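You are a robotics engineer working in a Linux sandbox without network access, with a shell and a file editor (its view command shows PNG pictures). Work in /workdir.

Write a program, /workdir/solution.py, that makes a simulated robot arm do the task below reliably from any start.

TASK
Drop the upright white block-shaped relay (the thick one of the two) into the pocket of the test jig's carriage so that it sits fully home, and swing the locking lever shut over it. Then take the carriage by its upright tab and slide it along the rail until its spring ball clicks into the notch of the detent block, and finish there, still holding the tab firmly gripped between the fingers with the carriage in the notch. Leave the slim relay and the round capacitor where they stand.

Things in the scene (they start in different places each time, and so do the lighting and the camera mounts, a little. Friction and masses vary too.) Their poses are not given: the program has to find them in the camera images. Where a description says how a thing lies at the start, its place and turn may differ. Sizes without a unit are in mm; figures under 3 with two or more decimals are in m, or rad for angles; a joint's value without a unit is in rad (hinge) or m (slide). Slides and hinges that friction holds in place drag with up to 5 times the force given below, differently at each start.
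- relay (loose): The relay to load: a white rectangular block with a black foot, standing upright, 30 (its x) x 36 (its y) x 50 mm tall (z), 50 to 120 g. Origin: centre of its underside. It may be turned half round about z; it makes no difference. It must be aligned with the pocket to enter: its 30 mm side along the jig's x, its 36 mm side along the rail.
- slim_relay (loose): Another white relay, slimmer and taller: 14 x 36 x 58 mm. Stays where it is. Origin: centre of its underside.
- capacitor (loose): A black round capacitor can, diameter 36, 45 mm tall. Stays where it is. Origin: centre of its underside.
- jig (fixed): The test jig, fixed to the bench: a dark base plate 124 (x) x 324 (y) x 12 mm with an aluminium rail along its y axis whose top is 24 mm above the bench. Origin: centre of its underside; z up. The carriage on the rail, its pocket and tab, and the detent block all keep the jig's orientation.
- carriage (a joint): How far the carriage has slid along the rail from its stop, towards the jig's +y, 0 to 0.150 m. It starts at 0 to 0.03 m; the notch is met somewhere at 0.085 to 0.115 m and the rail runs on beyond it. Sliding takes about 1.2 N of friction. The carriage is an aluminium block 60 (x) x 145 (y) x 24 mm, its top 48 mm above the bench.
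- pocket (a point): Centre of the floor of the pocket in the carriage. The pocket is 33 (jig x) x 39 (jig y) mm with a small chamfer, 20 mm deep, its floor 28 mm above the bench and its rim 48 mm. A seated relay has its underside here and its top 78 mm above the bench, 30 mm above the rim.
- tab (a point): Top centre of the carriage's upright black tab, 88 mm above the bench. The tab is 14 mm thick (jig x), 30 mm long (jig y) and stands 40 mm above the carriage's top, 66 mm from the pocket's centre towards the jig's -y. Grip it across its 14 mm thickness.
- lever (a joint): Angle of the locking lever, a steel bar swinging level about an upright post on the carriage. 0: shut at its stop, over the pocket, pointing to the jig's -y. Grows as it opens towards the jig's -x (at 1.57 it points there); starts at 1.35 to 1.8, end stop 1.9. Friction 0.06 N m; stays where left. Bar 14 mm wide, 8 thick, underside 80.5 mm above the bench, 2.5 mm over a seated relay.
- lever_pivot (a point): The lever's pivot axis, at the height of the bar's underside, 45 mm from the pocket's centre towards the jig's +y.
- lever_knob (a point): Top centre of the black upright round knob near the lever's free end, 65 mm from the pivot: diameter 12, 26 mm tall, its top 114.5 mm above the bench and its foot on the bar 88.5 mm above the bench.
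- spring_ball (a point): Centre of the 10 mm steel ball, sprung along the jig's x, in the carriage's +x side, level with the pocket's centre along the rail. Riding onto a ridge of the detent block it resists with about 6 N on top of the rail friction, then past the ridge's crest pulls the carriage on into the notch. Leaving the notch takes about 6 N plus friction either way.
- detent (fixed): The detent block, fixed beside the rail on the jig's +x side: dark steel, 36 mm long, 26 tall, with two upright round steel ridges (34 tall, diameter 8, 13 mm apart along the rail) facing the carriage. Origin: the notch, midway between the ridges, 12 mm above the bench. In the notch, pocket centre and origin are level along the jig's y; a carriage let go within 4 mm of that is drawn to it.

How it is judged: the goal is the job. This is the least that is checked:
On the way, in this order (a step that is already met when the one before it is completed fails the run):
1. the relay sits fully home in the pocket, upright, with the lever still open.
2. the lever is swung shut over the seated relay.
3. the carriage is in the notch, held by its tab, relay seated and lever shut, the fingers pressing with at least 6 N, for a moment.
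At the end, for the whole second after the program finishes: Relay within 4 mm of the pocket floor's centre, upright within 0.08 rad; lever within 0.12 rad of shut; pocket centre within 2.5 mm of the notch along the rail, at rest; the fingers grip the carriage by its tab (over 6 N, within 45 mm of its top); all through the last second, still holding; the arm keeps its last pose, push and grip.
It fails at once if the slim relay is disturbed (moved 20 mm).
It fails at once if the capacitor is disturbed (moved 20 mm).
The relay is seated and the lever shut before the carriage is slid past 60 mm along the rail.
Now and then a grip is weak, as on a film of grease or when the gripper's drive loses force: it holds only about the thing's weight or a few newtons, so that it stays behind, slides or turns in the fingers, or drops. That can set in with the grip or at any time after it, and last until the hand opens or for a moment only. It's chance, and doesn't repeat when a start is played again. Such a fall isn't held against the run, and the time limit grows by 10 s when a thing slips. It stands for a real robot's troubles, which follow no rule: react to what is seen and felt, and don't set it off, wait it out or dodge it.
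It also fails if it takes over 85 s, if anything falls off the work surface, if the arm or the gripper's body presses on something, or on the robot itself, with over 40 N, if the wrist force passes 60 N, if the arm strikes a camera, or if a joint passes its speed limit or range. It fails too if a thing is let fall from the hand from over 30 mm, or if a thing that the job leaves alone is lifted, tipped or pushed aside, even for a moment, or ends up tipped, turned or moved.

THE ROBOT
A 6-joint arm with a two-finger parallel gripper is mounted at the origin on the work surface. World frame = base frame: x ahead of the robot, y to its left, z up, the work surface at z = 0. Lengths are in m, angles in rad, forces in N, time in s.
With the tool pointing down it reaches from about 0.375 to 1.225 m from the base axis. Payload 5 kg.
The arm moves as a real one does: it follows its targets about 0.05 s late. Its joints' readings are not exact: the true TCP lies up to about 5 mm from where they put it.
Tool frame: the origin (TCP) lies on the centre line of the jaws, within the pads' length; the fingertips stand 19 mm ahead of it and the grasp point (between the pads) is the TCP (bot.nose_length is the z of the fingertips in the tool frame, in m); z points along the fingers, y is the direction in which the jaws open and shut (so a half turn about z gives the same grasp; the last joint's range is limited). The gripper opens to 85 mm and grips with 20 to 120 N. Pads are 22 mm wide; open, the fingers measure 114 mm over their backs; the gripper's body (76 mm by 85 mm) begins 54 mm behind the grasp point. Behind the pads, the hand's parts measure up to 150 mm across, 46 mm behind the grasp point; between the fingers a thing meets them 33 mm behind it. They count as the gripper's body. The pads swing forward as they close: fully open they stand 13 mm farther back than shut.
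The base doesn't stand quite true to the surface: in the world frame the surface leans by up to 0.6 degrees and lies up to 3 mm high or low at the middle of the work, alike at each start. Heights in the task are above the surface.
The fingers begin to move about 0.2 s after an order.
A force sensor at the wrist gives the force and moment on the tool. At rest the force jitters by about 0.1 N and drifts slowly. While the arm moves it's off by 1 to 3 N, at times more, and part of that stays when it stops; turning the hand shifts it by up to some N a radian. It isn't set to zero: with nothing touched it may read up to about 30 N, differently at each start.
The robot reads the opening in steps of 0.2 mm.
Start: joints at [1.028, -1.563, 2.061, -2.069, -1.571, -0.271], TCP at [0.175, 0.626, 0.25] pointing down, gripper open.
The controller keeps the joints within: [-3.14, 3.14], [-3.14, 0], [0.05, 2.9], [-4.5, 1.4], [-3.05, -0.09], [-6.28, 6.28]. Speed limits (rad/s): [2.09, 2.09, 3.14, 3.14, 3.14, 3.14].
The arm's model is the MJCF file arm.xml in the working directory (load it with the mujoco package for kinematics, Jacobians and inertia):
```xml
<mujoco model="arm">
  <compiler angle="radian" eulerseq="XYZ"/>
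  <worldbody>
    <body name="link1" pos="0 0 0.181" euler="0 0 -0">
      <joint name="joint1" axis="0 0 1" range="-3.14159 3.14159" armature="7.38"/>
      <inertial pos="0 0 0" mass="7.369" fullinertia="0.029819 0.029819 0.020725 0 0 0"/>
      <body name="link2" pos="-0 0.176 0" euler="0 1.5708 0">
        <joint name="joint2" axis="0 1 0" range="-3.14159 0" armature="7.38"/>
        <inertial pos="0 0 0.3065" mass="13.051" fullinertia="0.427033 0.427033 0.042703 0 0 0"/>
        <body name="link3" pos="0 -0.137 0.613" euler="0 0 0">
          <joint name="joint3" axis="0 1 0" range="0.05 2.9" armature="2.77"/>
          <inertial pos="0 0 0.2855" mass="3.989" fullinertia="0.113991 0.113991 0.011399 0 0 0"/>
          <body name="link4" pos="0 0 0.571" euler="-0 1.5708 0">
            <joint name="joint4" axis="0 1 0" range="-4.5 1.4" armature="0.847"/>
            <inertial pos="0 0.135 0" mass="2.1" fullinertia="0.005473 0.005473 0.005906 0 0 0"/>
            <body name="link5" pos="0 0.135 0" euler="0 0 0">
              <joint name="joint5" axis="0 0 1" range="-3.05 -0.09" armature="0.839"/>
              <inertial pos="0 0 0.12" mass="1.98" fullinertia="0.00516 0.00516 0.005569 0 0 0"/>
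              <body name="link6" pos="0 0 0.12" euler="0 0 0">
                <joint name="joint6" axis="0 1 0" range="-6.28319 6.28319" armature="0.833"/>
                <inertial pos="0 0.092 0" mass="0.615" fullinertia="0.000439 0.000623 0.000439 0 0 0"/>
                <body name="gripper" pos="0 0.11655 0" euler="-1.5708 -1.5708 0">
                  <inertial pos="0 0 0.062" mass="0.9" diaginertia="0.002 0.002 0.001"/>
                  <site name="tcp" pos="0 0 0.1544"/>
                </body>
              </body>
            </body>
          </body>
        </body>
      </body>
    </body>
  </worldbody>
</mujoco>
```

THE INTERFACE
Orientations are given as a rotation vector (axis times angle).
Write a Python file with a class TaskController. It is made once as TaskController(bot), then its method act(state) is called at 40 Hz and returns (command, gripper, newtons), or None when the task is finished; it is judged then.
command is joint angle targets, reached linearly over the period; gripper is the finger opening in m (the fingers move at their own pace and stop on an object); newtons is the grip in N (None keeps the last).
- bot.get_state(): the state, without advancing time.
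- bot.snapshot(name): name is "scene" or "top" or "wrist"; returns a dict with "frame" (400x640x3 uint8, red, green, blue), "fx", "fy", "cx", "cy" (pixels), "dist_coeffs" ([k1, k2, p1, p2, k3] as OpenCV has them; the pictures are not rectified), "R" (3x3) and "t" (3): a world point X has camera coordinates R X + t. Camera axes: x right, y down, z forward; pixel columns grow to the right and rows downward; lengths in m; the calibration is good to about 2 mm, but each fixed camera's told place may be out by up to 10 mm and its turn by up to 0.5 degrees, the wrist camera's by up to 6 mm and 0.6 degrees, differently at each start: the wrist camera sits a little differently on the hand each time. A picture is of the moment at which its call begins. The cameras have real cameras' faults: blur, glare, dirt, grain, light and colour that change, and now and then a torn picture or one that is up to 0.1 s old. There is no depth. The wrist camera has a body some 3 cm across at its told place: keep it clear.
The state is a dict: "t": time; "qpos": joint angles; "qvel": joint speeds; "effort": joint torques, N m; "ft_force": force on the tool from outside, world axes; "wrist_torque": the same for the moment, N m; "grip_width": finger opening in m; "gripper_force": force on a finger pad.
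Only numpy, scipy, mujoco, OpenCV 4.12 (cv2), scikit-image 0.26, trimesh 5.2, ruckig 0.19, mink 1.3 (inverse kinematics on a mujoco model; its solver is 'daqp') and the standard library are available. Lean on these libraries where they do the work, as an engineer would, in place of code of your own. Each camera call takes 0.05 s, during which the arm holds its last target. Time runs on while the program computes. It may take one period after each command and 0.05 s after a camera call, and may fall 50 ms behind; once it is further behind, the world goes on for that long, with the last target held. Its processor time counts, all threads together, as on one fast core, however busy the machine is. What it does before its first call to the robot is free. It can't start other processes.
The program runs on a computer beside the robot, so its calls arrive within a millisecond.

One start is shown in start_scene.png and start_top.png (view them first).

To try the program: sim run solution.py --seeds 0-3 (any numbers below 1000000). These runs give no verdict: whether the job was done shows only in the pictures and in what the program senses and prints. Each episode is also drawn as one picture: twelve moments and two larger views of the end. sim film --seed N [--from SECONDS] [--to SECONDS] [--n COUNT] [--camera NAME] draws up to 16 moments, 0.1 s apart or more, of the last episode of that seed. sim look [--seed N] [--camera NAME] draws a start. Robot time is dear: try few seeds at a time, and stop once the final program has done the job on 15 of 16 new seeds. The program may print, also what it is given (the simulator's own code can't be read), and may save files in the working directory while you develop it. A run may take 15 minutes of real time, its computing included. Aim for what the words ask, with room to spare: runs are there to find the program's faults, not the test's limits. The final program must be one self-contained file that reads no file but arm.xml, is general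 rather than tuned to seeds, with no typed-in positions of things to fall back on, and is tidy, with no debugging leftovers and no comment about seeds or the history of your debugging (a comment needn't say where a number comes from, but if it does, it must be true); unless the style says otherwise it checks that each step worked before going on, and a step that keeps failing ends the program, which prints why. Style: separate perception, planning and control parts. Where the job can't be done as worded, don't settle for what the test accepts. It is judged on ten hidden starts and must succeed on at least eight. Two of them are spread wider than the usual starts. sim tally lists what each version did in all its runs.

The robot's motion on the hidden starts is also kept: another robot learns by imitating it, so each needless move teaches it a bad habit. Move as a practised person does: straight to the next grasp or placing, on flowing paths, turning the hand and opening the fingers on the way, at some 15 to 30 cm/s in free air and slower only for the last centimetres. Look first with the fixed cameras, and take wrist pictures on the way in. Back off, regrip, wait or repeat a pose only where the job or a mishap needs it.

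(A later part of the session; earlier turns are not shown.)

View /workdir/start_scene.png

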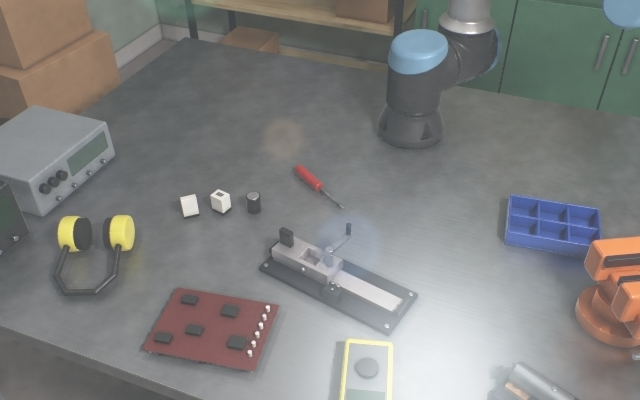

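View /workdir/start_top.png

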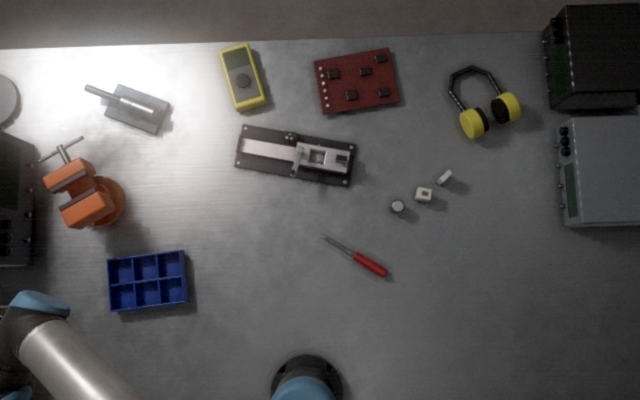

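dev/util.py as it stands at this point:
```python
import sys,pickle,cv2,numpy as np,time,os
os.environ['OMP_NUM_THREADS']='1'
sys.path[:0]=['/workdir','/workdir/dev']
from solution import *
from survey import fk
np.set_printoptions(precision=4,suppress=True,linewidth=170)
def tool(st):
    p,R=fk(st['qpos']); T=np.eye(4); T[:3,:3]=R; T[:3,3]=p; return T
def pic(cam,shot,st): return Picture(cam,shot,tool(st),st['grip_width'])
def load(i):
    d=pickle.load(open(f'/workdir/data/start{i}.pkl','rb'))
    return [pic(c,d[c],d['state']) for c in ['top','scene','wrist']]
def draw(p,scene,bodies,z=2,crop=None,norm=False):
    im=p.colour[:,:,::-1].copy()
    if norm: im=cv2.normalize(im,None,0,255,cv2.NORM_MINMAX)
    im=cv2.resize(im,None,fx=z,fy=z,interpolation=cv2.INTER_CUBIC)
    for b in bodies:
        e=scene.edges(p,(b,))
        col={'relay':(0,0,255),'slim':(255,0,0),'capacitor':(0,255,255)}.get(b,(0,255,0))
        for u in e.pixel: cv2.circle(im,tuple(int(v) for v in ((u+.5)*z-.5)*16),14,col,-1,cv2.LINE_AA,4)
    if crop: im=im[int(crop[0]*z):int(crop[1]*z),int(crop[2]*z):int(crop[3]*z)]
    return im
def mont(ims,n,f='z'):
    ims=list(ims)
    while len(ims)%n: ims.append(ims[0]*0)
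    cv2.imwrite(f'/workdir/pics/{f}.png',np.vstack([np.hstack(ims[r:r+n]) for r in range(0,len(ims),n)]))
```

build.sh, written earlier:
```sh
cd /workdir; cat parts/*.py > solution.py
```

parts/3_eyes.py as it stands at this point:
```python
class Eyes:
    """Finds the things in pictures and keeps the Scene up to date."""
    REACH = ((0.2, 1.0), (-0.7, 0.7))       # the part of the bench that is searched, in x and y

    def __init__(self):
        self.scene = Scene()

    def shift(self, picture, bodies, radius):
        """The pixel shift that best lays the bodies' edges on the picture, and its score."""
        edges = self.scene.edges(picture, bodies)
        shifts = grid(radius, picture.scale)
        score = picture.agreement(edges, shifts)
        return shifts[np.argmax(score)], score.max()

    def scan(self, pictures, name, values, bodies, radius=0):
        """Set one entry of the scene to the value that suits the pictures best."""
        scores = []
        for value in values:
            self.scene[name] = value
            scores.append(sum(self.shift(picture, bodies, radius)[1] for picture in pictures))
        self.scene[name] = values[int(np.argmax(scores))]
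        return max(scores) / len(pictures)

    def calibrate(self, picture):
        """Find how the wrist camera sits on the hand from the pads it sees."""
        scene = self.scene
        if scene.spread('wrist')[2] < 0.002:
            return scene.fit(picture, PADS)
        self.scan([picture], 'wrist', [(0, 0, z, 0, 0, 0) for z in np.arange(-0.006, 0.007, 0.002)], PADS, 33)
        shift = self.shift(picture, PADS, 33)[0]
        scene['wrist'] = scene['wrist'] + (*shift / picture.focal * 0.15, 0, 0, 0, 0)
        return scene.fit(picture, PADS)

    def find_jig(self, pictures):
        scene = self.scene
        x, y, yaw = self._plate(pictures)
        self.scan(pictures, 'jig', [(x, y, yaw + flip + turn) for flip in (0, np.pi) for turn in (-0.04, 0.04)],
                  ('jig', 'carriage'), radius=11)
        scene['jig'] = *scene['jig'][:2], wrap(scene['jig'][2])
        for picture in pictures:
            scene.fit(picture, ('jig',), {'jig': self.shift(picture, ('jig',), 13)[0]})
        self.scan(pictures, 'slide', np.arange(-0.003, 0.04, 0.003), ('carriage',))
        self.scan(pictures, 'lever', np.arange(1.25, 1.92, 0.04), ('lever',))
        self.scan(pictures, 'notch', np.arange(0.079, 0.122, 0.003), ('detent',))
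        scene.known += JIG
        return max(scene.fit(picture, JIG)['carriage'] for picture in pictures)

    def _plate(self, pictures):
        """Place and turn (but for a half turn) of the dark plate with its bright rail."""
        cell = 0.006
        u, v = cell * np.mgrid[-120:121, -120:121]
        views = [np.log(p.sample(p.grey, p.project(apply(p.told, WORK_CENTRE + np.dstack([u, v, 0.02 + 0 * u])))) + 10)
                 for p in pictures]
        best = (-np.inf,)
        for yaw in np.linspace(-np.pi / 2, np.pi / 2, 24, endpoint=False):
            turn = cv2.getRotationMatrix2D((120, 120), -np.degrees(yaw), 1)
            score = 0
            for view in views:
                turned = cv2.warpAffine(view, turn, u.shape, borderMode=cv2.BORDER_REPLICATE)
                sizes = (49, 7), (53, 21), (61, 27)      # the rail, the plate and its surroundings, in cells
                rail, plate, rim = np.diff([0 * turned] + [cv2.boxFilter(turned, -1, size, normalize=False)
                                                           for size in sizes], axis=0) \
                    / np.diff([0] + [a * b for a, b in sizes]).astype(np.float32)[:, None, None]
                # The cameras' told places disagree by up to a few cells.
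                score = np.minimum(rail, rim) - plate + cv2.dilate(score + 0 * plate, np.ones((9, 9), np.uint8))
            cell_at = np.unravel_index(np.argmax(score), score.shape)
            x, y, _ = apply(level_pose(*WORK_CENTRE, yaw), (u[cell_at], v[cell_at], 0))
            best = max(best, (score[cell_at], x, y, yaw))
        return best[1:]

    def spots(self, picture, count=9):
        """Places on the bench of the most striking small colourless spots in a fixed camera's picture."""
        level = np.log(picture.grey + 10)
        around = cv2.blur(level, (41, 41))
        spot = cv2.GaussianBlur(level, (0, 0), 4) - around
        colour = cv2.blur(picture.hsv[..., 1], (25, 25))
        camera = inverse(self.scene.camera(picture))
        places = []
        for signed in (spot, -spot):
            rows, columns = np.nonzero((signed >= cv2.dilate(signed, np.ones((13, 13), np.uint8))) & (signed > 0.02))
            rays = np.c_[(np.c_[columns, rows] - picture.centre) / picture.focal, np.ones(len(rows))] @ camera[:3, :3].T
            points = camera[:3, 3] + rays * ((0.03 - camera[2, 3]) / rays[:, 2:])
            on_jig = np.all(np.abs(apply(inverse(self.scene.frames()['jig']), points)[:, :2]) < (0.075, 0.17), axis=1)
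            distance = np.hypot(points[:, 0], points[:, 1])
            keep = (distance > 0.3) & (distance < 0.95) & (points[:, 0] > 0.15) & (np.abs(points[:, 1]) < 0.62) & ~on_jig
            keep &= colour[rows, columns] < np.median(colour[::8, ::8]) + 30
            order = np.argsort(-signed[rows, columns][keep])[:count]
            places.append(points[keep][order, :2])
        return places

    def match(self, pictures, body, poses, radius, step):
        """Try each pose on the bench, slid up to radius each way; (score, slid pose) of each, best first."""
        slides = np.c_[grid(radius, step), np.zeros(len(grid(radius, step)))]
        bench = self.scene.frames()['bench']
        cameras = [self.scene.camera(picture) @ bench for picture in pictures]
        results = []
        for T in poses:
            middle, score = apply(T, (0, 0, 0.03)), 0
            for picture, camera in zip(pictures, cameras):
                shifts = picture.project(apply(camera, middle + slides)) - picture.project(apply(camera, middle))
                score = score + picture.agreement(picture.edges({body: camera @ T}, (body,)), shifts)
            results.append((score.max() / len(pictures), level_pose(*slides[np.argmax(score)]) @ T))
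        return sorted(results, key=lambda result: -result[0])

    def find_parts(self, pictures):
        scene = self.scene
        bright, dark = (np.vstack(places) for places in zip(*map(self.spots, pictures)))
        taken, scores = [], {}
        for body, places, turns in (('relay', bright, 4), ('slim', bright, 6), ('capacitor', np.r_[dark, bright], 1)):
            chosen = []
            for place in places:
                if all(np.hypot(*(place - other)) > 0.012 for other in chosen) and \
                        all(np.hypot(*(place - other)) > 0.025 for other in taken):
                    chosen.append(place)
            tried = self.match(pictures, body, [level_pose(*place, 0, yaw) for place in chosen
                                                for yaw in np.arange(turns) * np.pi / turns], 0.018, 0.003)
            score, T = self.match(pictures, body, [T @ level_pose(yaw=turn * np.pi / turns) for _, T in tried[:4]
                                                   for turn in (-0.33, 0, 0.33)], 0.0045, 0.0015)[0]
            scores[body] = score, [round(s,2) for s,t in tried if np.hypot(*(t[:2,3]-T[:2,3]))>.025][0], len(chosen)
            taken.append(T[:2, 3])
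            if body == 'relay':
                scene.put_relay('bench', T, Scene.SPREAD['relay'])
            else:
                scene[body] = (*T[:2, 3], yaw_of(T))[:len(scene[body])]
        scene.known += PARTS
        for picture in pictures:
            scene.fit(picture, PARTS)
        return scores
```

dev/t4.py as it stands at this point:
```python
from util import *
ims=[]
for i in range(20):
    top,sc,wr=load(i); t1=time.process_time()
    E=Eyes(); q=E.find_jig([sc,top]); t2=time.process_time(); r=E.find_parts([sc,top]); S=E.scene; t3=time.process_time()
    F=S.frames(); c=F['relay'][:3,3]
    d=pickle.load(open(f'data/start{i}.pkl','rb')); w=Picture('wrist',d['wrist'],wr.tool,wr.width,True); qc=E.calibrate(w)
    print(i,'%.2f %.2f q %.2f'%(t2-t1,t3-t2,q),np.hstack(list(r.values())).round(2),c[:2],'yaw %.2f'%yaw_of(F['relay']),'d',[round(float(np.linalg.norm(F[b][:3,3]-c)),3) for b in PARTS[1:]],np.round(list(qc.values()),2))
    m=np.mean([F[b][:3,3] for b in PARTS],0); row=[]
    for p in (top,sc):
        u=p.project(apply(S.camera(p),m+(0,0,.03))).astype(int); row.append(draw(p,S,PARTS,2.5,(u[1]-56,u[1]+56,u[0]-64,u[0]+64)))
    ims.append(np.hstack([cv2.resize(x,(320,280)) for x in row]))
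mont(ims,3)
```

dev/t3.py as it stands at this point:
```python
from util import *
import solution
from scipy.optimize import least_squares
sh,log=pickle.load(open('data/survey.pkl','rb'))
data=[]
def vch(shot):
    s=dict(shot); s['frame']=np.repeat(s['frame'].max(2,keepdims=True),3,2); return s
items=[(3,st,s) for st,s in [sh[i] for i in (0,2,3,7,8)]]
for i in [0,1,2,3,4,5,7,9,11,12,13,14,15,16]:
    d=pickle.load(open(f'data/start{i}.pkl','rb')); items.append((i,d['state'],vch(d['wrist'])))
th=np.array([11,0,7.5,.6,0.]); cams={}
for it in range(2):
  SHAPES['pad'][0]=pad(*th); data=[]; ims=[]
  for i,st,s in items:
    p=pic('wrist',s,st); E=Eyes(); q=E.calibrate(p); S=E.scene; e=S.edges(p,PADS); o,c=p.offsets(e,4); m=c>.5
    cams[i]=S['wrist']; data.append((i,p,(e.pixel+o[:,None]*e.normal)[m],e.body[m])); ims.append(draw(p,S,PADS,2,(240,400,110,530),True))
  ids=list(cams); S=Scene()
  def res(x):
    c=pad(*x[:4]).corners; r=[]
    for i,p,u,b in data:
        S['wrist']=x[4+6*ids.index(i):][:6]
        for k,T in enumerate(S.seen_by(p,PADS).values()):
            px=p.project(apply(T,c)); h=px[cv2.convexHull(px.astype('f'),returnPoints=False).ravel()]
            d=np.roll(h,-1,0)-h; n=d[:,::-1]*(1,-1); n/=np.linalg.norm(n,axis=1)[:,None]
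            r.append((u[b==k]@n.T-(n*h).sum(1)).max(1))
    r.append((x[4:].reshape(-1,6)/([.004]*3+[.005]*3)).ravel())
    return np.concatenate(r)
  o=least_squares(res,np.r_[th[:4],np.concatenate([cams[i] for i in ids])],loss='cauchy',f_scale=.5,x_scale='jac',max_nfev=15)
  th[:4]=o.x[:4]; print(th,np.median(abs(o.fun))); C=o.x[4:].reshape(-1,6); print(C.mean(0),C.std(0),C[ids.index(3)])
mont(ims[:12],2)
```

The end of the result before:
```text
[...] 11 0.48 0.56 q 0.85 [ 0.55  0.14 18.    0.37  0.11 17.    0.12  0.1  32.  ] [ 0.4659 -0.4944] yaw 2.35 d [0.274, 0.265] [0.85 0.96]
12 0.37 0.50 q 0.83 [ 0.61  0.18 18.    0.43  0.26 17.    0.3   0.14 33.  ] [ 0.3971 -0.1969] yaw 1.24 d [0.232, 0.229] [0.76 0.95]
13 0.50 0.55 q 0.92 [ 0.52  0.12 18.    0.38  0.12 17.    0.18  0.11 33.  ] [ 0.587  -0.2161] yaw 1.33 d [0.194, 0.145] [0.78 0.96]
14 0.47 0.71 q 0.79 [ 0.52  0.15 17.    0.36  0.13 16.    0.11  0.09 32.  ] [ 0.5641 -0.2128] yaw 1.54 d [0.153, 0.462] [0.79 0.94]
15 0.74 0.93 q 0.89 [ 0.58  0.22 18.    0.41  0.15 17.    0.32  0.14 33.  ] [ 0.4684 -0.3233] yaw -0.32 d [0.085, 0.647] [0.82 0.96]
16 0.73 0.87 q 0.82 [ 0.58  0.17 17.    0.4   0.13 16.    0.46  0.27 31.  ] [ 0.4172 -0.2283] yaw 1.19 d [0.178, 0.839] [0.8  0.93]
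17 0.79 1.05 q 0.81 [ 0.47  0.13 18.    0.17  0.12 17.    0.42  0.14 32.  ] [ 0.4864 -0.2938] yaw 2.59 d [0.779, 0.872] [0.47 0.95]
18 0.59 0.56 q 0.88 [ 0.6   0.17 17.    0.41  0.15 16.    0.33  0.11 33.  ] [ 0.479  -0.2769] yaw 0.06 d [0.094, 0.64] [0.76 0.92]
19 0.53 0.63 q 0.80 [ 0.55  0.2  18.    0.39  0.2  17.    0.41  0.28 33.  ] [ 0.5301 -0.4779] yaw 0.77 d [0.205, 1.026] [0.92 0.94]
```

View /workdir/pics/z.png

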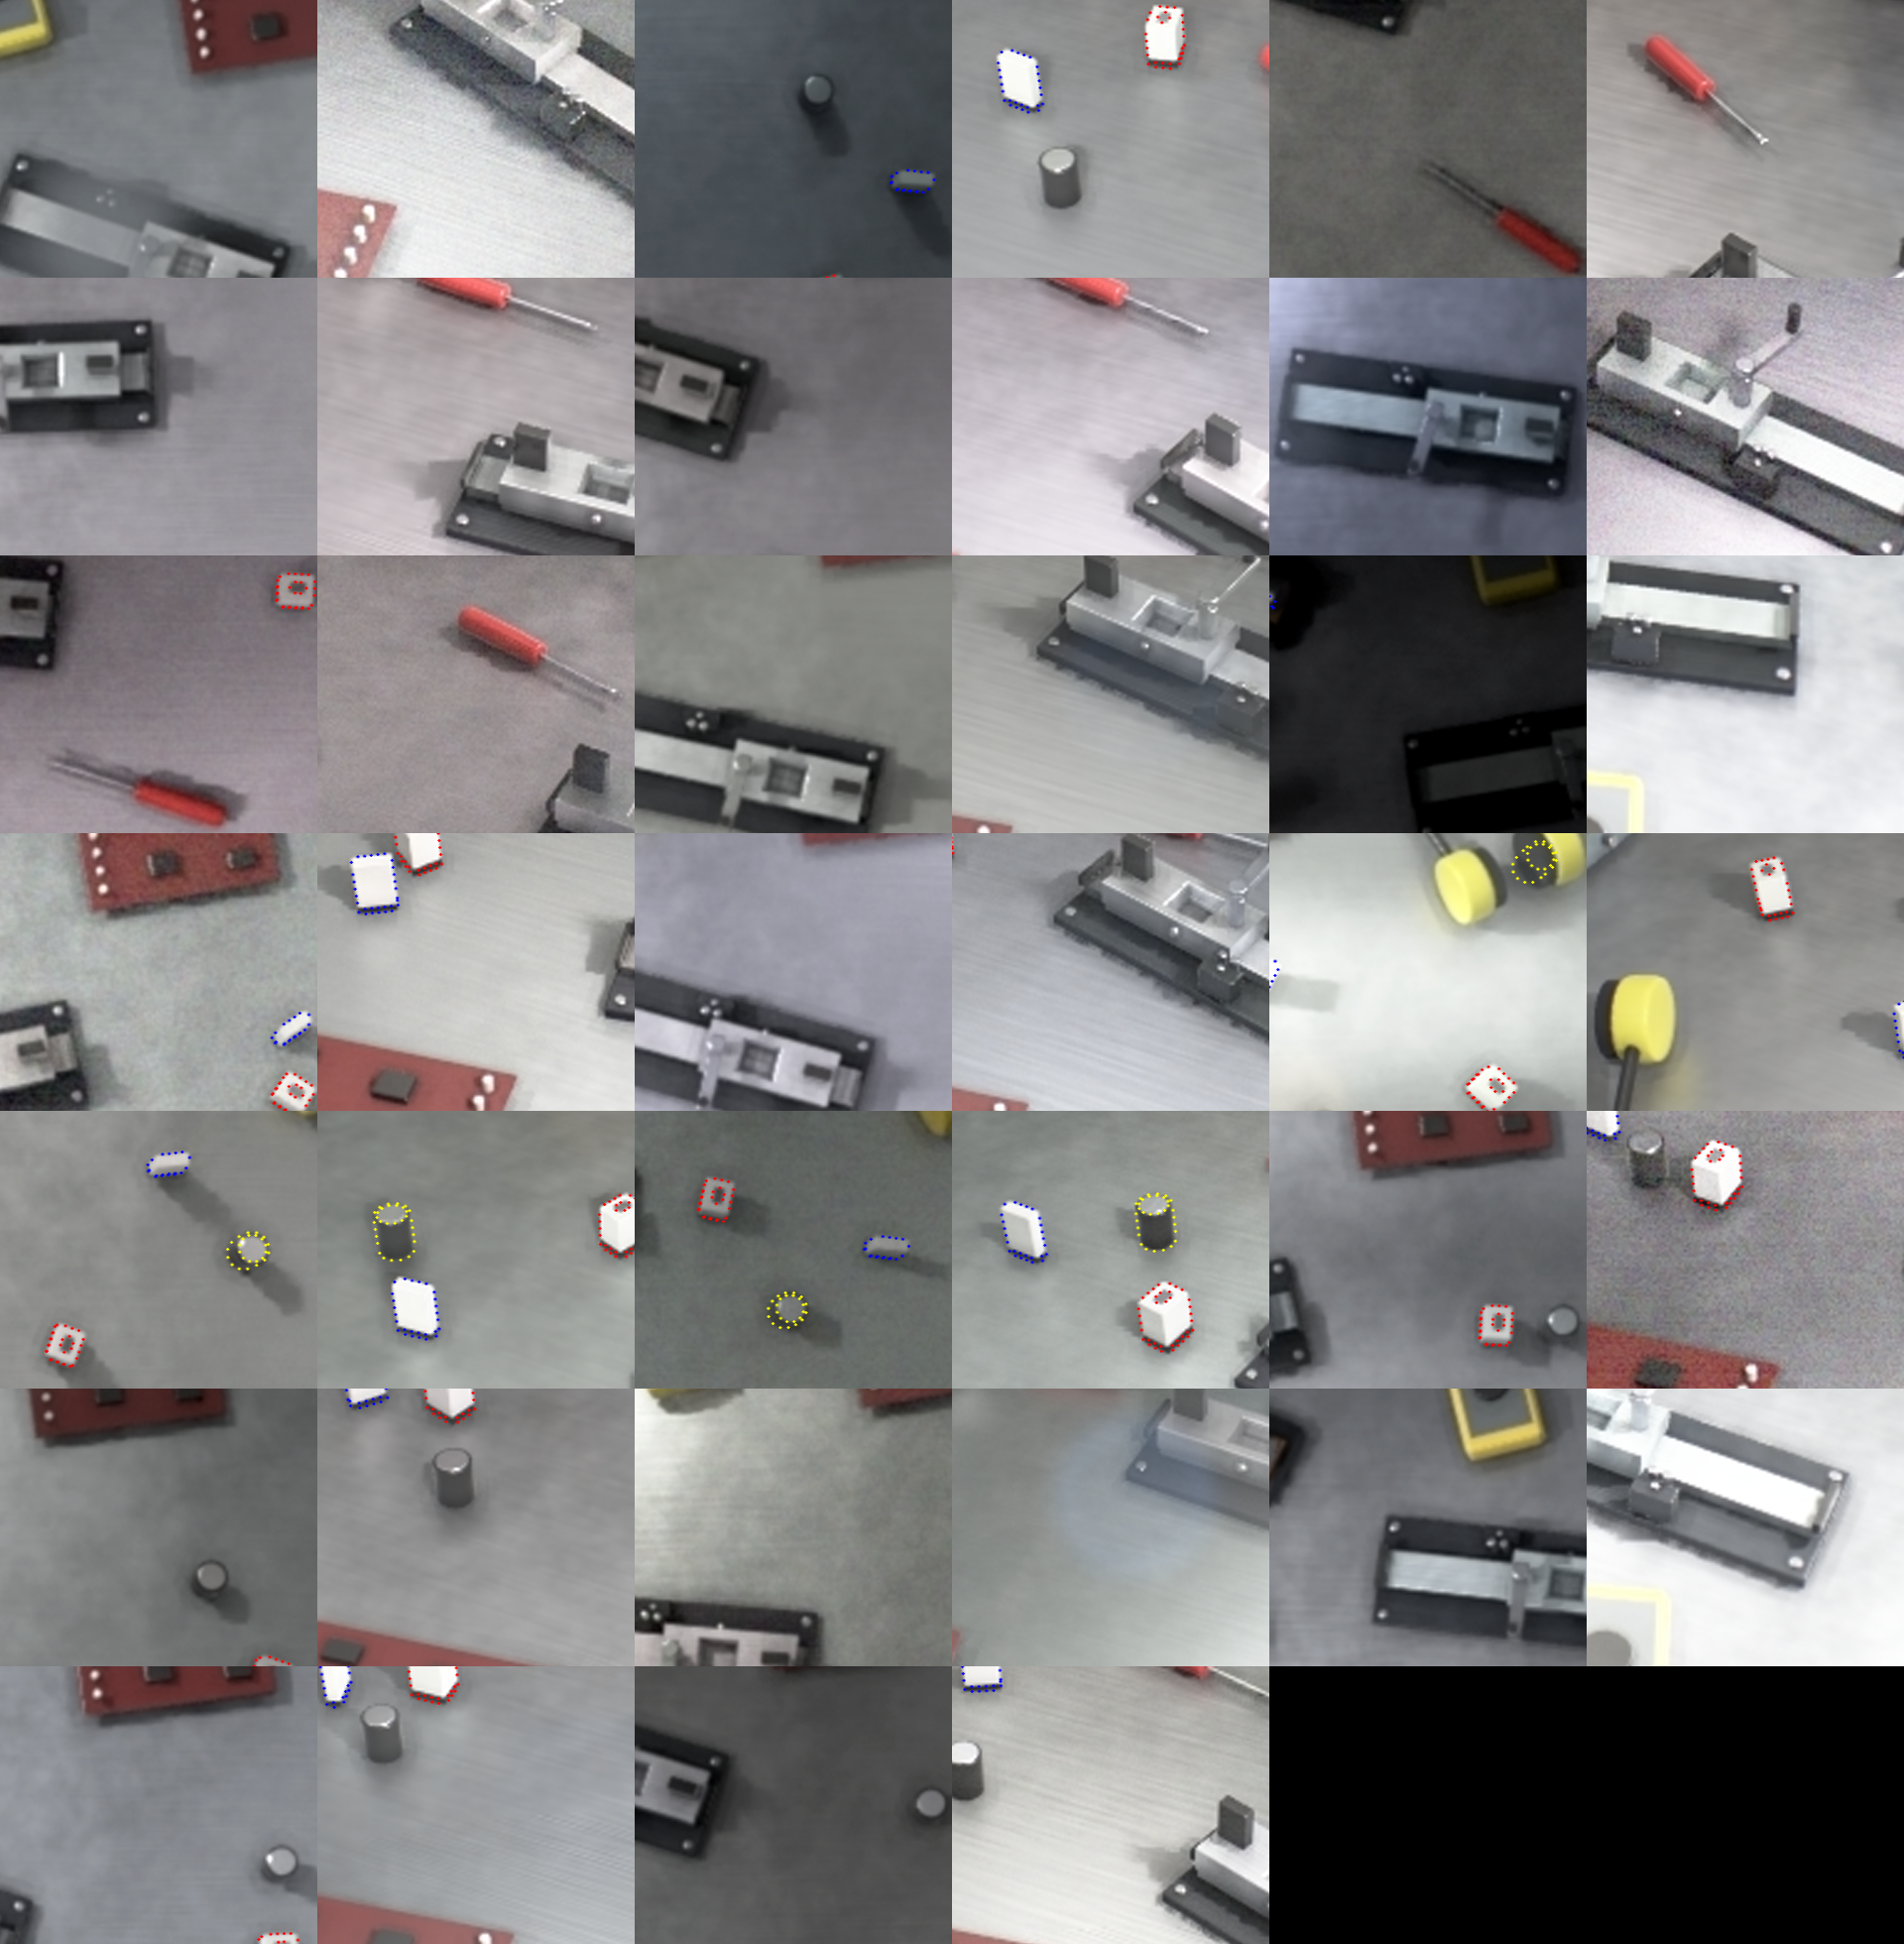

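```bash
cd /workdir; export OMP_NUM_THREADS=1; python - <<'E'
p='parts/3_eyes.py'; s=open(p).read()
a=s.index('    def spots(')
s=s[:a]+'''    def spots(self, picture, count=10):
        """Places on the bench of the most striking small white spots in a fixed camera's picture."""
        level = np.log(picture.grey + 10)
        spot = cv2.GaussianBlur(level, (0, 0), 4) - cv2.blur(level, (41, 41))
        colour = cv2.blur(picture.hsv[..., 1], (15, 15))
        rows, columns = np.nonzero((spot >= cv2.dilate(spot, np.ones((13, 13), np.uint8))) & (spot > 0.02))
        camera = inverse(self.scene.camera(picture))
        rays = np.c_[(np.c_[columns, rows] - picture.centre) / picture.focal, np.ones(len(rows))] @ camera[:3, :3].T
        points = camera[:3, 3] + rays * ((0.03 - camera[2, 3]) / rays[:, 2:])
        on_jig = np.all(np.abs(apply(inverse(self.scene.frames()['jig']), points)[:, :2]) < (0.06, 0.16), axis=1)
        keep = (np.linalg.norm(points - WORK_CENTRE, axis=1) < 0.7) & (np.hypot(*points[:, :2].T) > 0.3) & ~on_jig
        keep &= colour[rows, columns] < np.median(colour[::8, ::8]) + 40
        return points[keep][np.argsort(-spot[rows, columns][keep])[:count], :2]

    def match(self, pictures, body, poses, slides):
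        """Try each pose on the bench with each slide along it; (score, slid pose) of each, best first."""
        slides = np.c_[slides, np.zeros(len(slides))]
        bench = self.scene.frames()['bench']
        cameras = [self.scene.camera(picture) @ bench for picture in pictures]
        results = []
        for T in poses:
            middle, score = apply(T, (0, 0, 0.03)), 0
            for picture, camera in zip(pictures, cameras):
                shifts = picture.project(apply(camera, middle + slides)) - picture.project(apply(camera, middle))
                score = score + picture.agreement(picture.edges({body: camera @ T}, (body,)), shifts)
            results.append((score.max() / len(pictures), level_pose(*slides[np.argmax(score)]) @ T))
        return sorted(results, key=lambda result: -result[0])

    def find_relay(self, pictures):
        places = []
        for place in np.vstack([self.spots(picture) for picture in pictures]):
            if all(np.hypot(*(place - other)) > 0.012 for other in places):
                places.append(place)
        tried = self.match(pictures, 'relay', [level_pose(*place, 0, yaw) for place in places
                                               for yaw in np.arange(3) * np.pi / 3], grid(0.0181, 0.003))
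        score, T = self.match(pictures, 'relay', [T @ level_pose(yaw=yaw) for _, T in tried[:2]
                                                  for yaw in np.arange(12) * np.pi / 12], grid(0.0031, 0.0015))[0]
        self.scene.put_relay('bench', T, Scene.SPREAD['relay'])
        for picture in pictures:
            self.scene.fit(picture, ('relay',))
        return score

    def find_neighbours(self, pictures):
        """Look for the slim relay and the capacitor within reach of fingers that take the relay."""
        scene, frames = self.scene, self.scene.frames()
        x, y, _ = apply(inverse(frames['bench']) @ frames['relay'], (0, 0, RELAY_SIZE[2] / 2))
        slides = grid(0.11, 0.004)
        slides = slides[(np.hypot(*slides.T) > 0.03) & (np.hypot(*slides.T) < 0.11)]
        out={}
        for body, turns in (('slim', 8), ('capacitor', 1)):
            T = self.match(pictures, body, [level_pose(x, y, 0, yaw) for yaw in np.arange(turns) * np.pi / turns],
                           slides)[0][1]
            score, T = self.match(pictures, body, [T @ level_pose(yaw=yaw) for yaw in (-0.15, 0, 0.15)],
                                  grid(0.0061, 0.0015))[0]
            out[body]=score
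            if score > 0.2:
                scene[body] = (*T[:2, 3], yaw_of(T))[:len(scene[body])]
                scene.known.append(body)
        return out
'''
open(p,'w').write(s)
E
sh dev/build.sh
cat > dev/t4.py <<'E'
from util import *
ims=[]
for i in range(20):
    top,sc,wr=load(i); t1=time.process_time()
    E=Eyes(); q=E.find_jig([sc,top]); t2=time.process_time(); r=E.find_relay([sc,top]); S=E.scene; t3=time.process_time()
    n=E.find_neighbours([sc,top]); t4=time.process_time()
    F=S.frames(); c=F['relay'][:3,3]
    print(i,'%.2f %.2f %.2f q %.2f r %.2f'%(t2-t1,t3-t2,t4-t3,q,r),np.round(list(n.values()),2),c[:2],'yaw %.2f'%yaw_of(F['relay']),'d',[round(float(np.linalg.norm(F[b][:3,3]-c)),3) for b in PARTS[1:]])
    row=[]
    for p in (top,sc):
        u=p.project(apply(S.camera(p),c+(0,0,.03))).astype(int); row.append(draw(p,S,PARTS,2.5,(u[1]-50,u[1]+50,u[0]-50,u[0]+50)))
    ims.append(np.hstack([cv2.resize(x,(230,230)) for x in row]))
    if i==3:
        d=pickle.load(open(f'data/start{i}.pkl','rb')); E.calibrate(Picture('wrist',d['wrist'],wr.tool,wr.width,True))
        sh,log=pickle.load(open('data/survey.pkl','rb')); w=[]
        for st,s in sh[7:]:
            p=pic('wrist',s,st); sft=E.shift(p,('relay',),50); print(sft,S.fit(p,('relay',),{'relay':sft[0]}),S.frames()['relay'][:3,3],S['drift'],S['bench'])
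            w.append(draw(p,S,('relay',),5,(120,290,220,380)))
        mont(w,2,'z2')
mont(ims,4)
E
python dev/t4.py
```

View /workdir/pics/z.png

View /workdir/pics/z2.png

```text
0 0.45 0.18 0.05 q 0.78 r 0.50 [0.07 0.07] [ 0.5758 -0.3515] yaw 2.92 d [0.675, 0.675]
1 0.33 0.18 0.05 q 0.82 r 0.57 [0.14 0.09] [ 0.3618 -0.262 ] yaw -1.32 d [0.447, 0.447]
2 0.36 0.31 0.06 q 0.80 r 0.21 [0.28 0.12] [ 0.5636 -0.3758] yaw -2.52 d [0.064, 0.677]
3 0.39 0.21 0.05 q 0.91 r 0.54 [0.12 0.07] [ 0.3493 -0.2529] yaw 2.37 d [0.431, 0.431]
(array([-18.,   3.]), np.float64(0.5576081673297482)) {'relay': np.float64(0.8811022137898458)} [ 0.3451 -0.2438 -0.0068] [-0.0005  0.0008 -0.003 ] [-0.0017  0.0078 -0.0007]
(array([3., 0.]), np.float64(0.5883241230614394)) {'relay': np.float64(0.9006625297735738)} [ 0.3459 -0.2442 -0.0069] [-0.0004  0.0008 -0.0031] [-0.0017  0.0085 -0.0002]
4 0.44 0.21 0.06 q 0.78 r 0.51 [0.37 0.25] [ 0.5479 -0.3248] yaw -0.03 d [0.065, 0.076]
5 0.41 0.21 0.06 q 0.85 r 0.55 [0.36 0.11] [ 0.5347 -0.1779] yaw 2.66 d [0.109, 0.563]
6 0.38 0.21 0.07 q 0.66 r 0.47 [0.1  0.31] [ 0.564  -0.2378] yaw 3.10 d [0.612, 0.099]
7 0.39 0.27 0.08 q 0.85 r 0.59 [0.35 0.36] [ 0.4903 -0.2782] yaw 2.47 d [0.075, 0.105]
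8 0.38 0.21 0.07 q 0.78 r 0.16 [0.14 0.09] [0.6489 0.564 ] yaw 0.29 d [0.86, 0.86]
9 0.36 0.22 0.06 q 0.87 r 0.50 [0.43 0.31] [ 0.5254 -0.2779] yaw 2.52 d [0.072, 0.107]
10 0.44 0.26 0.05 q 0.86 r 0.59 [0.4  0.34] [ 0.4775 -0.3002] yaw -2.57 d [0.1, 0.091]
11 0.36 0.22 0.05 q 0.85 r 0.55 [0.11 0.08] [ 0.466  -0.4942] yaw 2.35 d [0.679, 0.679]
12 0.40 0.21 0.05 q 0.83 r 0.61 [0.07 0.09] [ 0.397  -0.1965] yaw 1.24 d [0.443, 0.443]
13 0.36 0.19 0.06 q 0.92 r 0.14 [0.14 0.09] [0.6917 0.5975] yaw -1.22 d [0.914, 0.914]
14 0.37 0.20 0.06 q 0.79 r 0.52 [0.09 0.19] [ 0.5647 -0.2121] yaw 1.54 d [0.603, 0.603]
15 0.36 0.24 0.06 q 0.89 r 0.58 [0.41 0.11] [ 0.4682 -0.3231] yaw 2.82 d [0.084, 0.569]
16 0.47 0.31 0.09 q 0.82 r 0.58 [0.1  0.09] [ 0.4168 -0.2282] yaw 1.19 d [0.475, 0.475]
17 0.53 0.27 0.06 q 0.81 r 0.16 [0.21 0.1 ] [0.7762 0.4416] yaw 2.80 d [0.036, 0.893]
18 0.43 0.25 0.06 q 0.88 r 0.60 [0.4  0.32] [ 0.4791 -0.2769] yaw -3.08 d [0.092, 0.096]
19 0.43 0.25 0.08 q 0.80 r 0.55 [0.09 0.07] [ 0.5301 -0.4776] yaw -2.37 d [0.714, 0.714]
```

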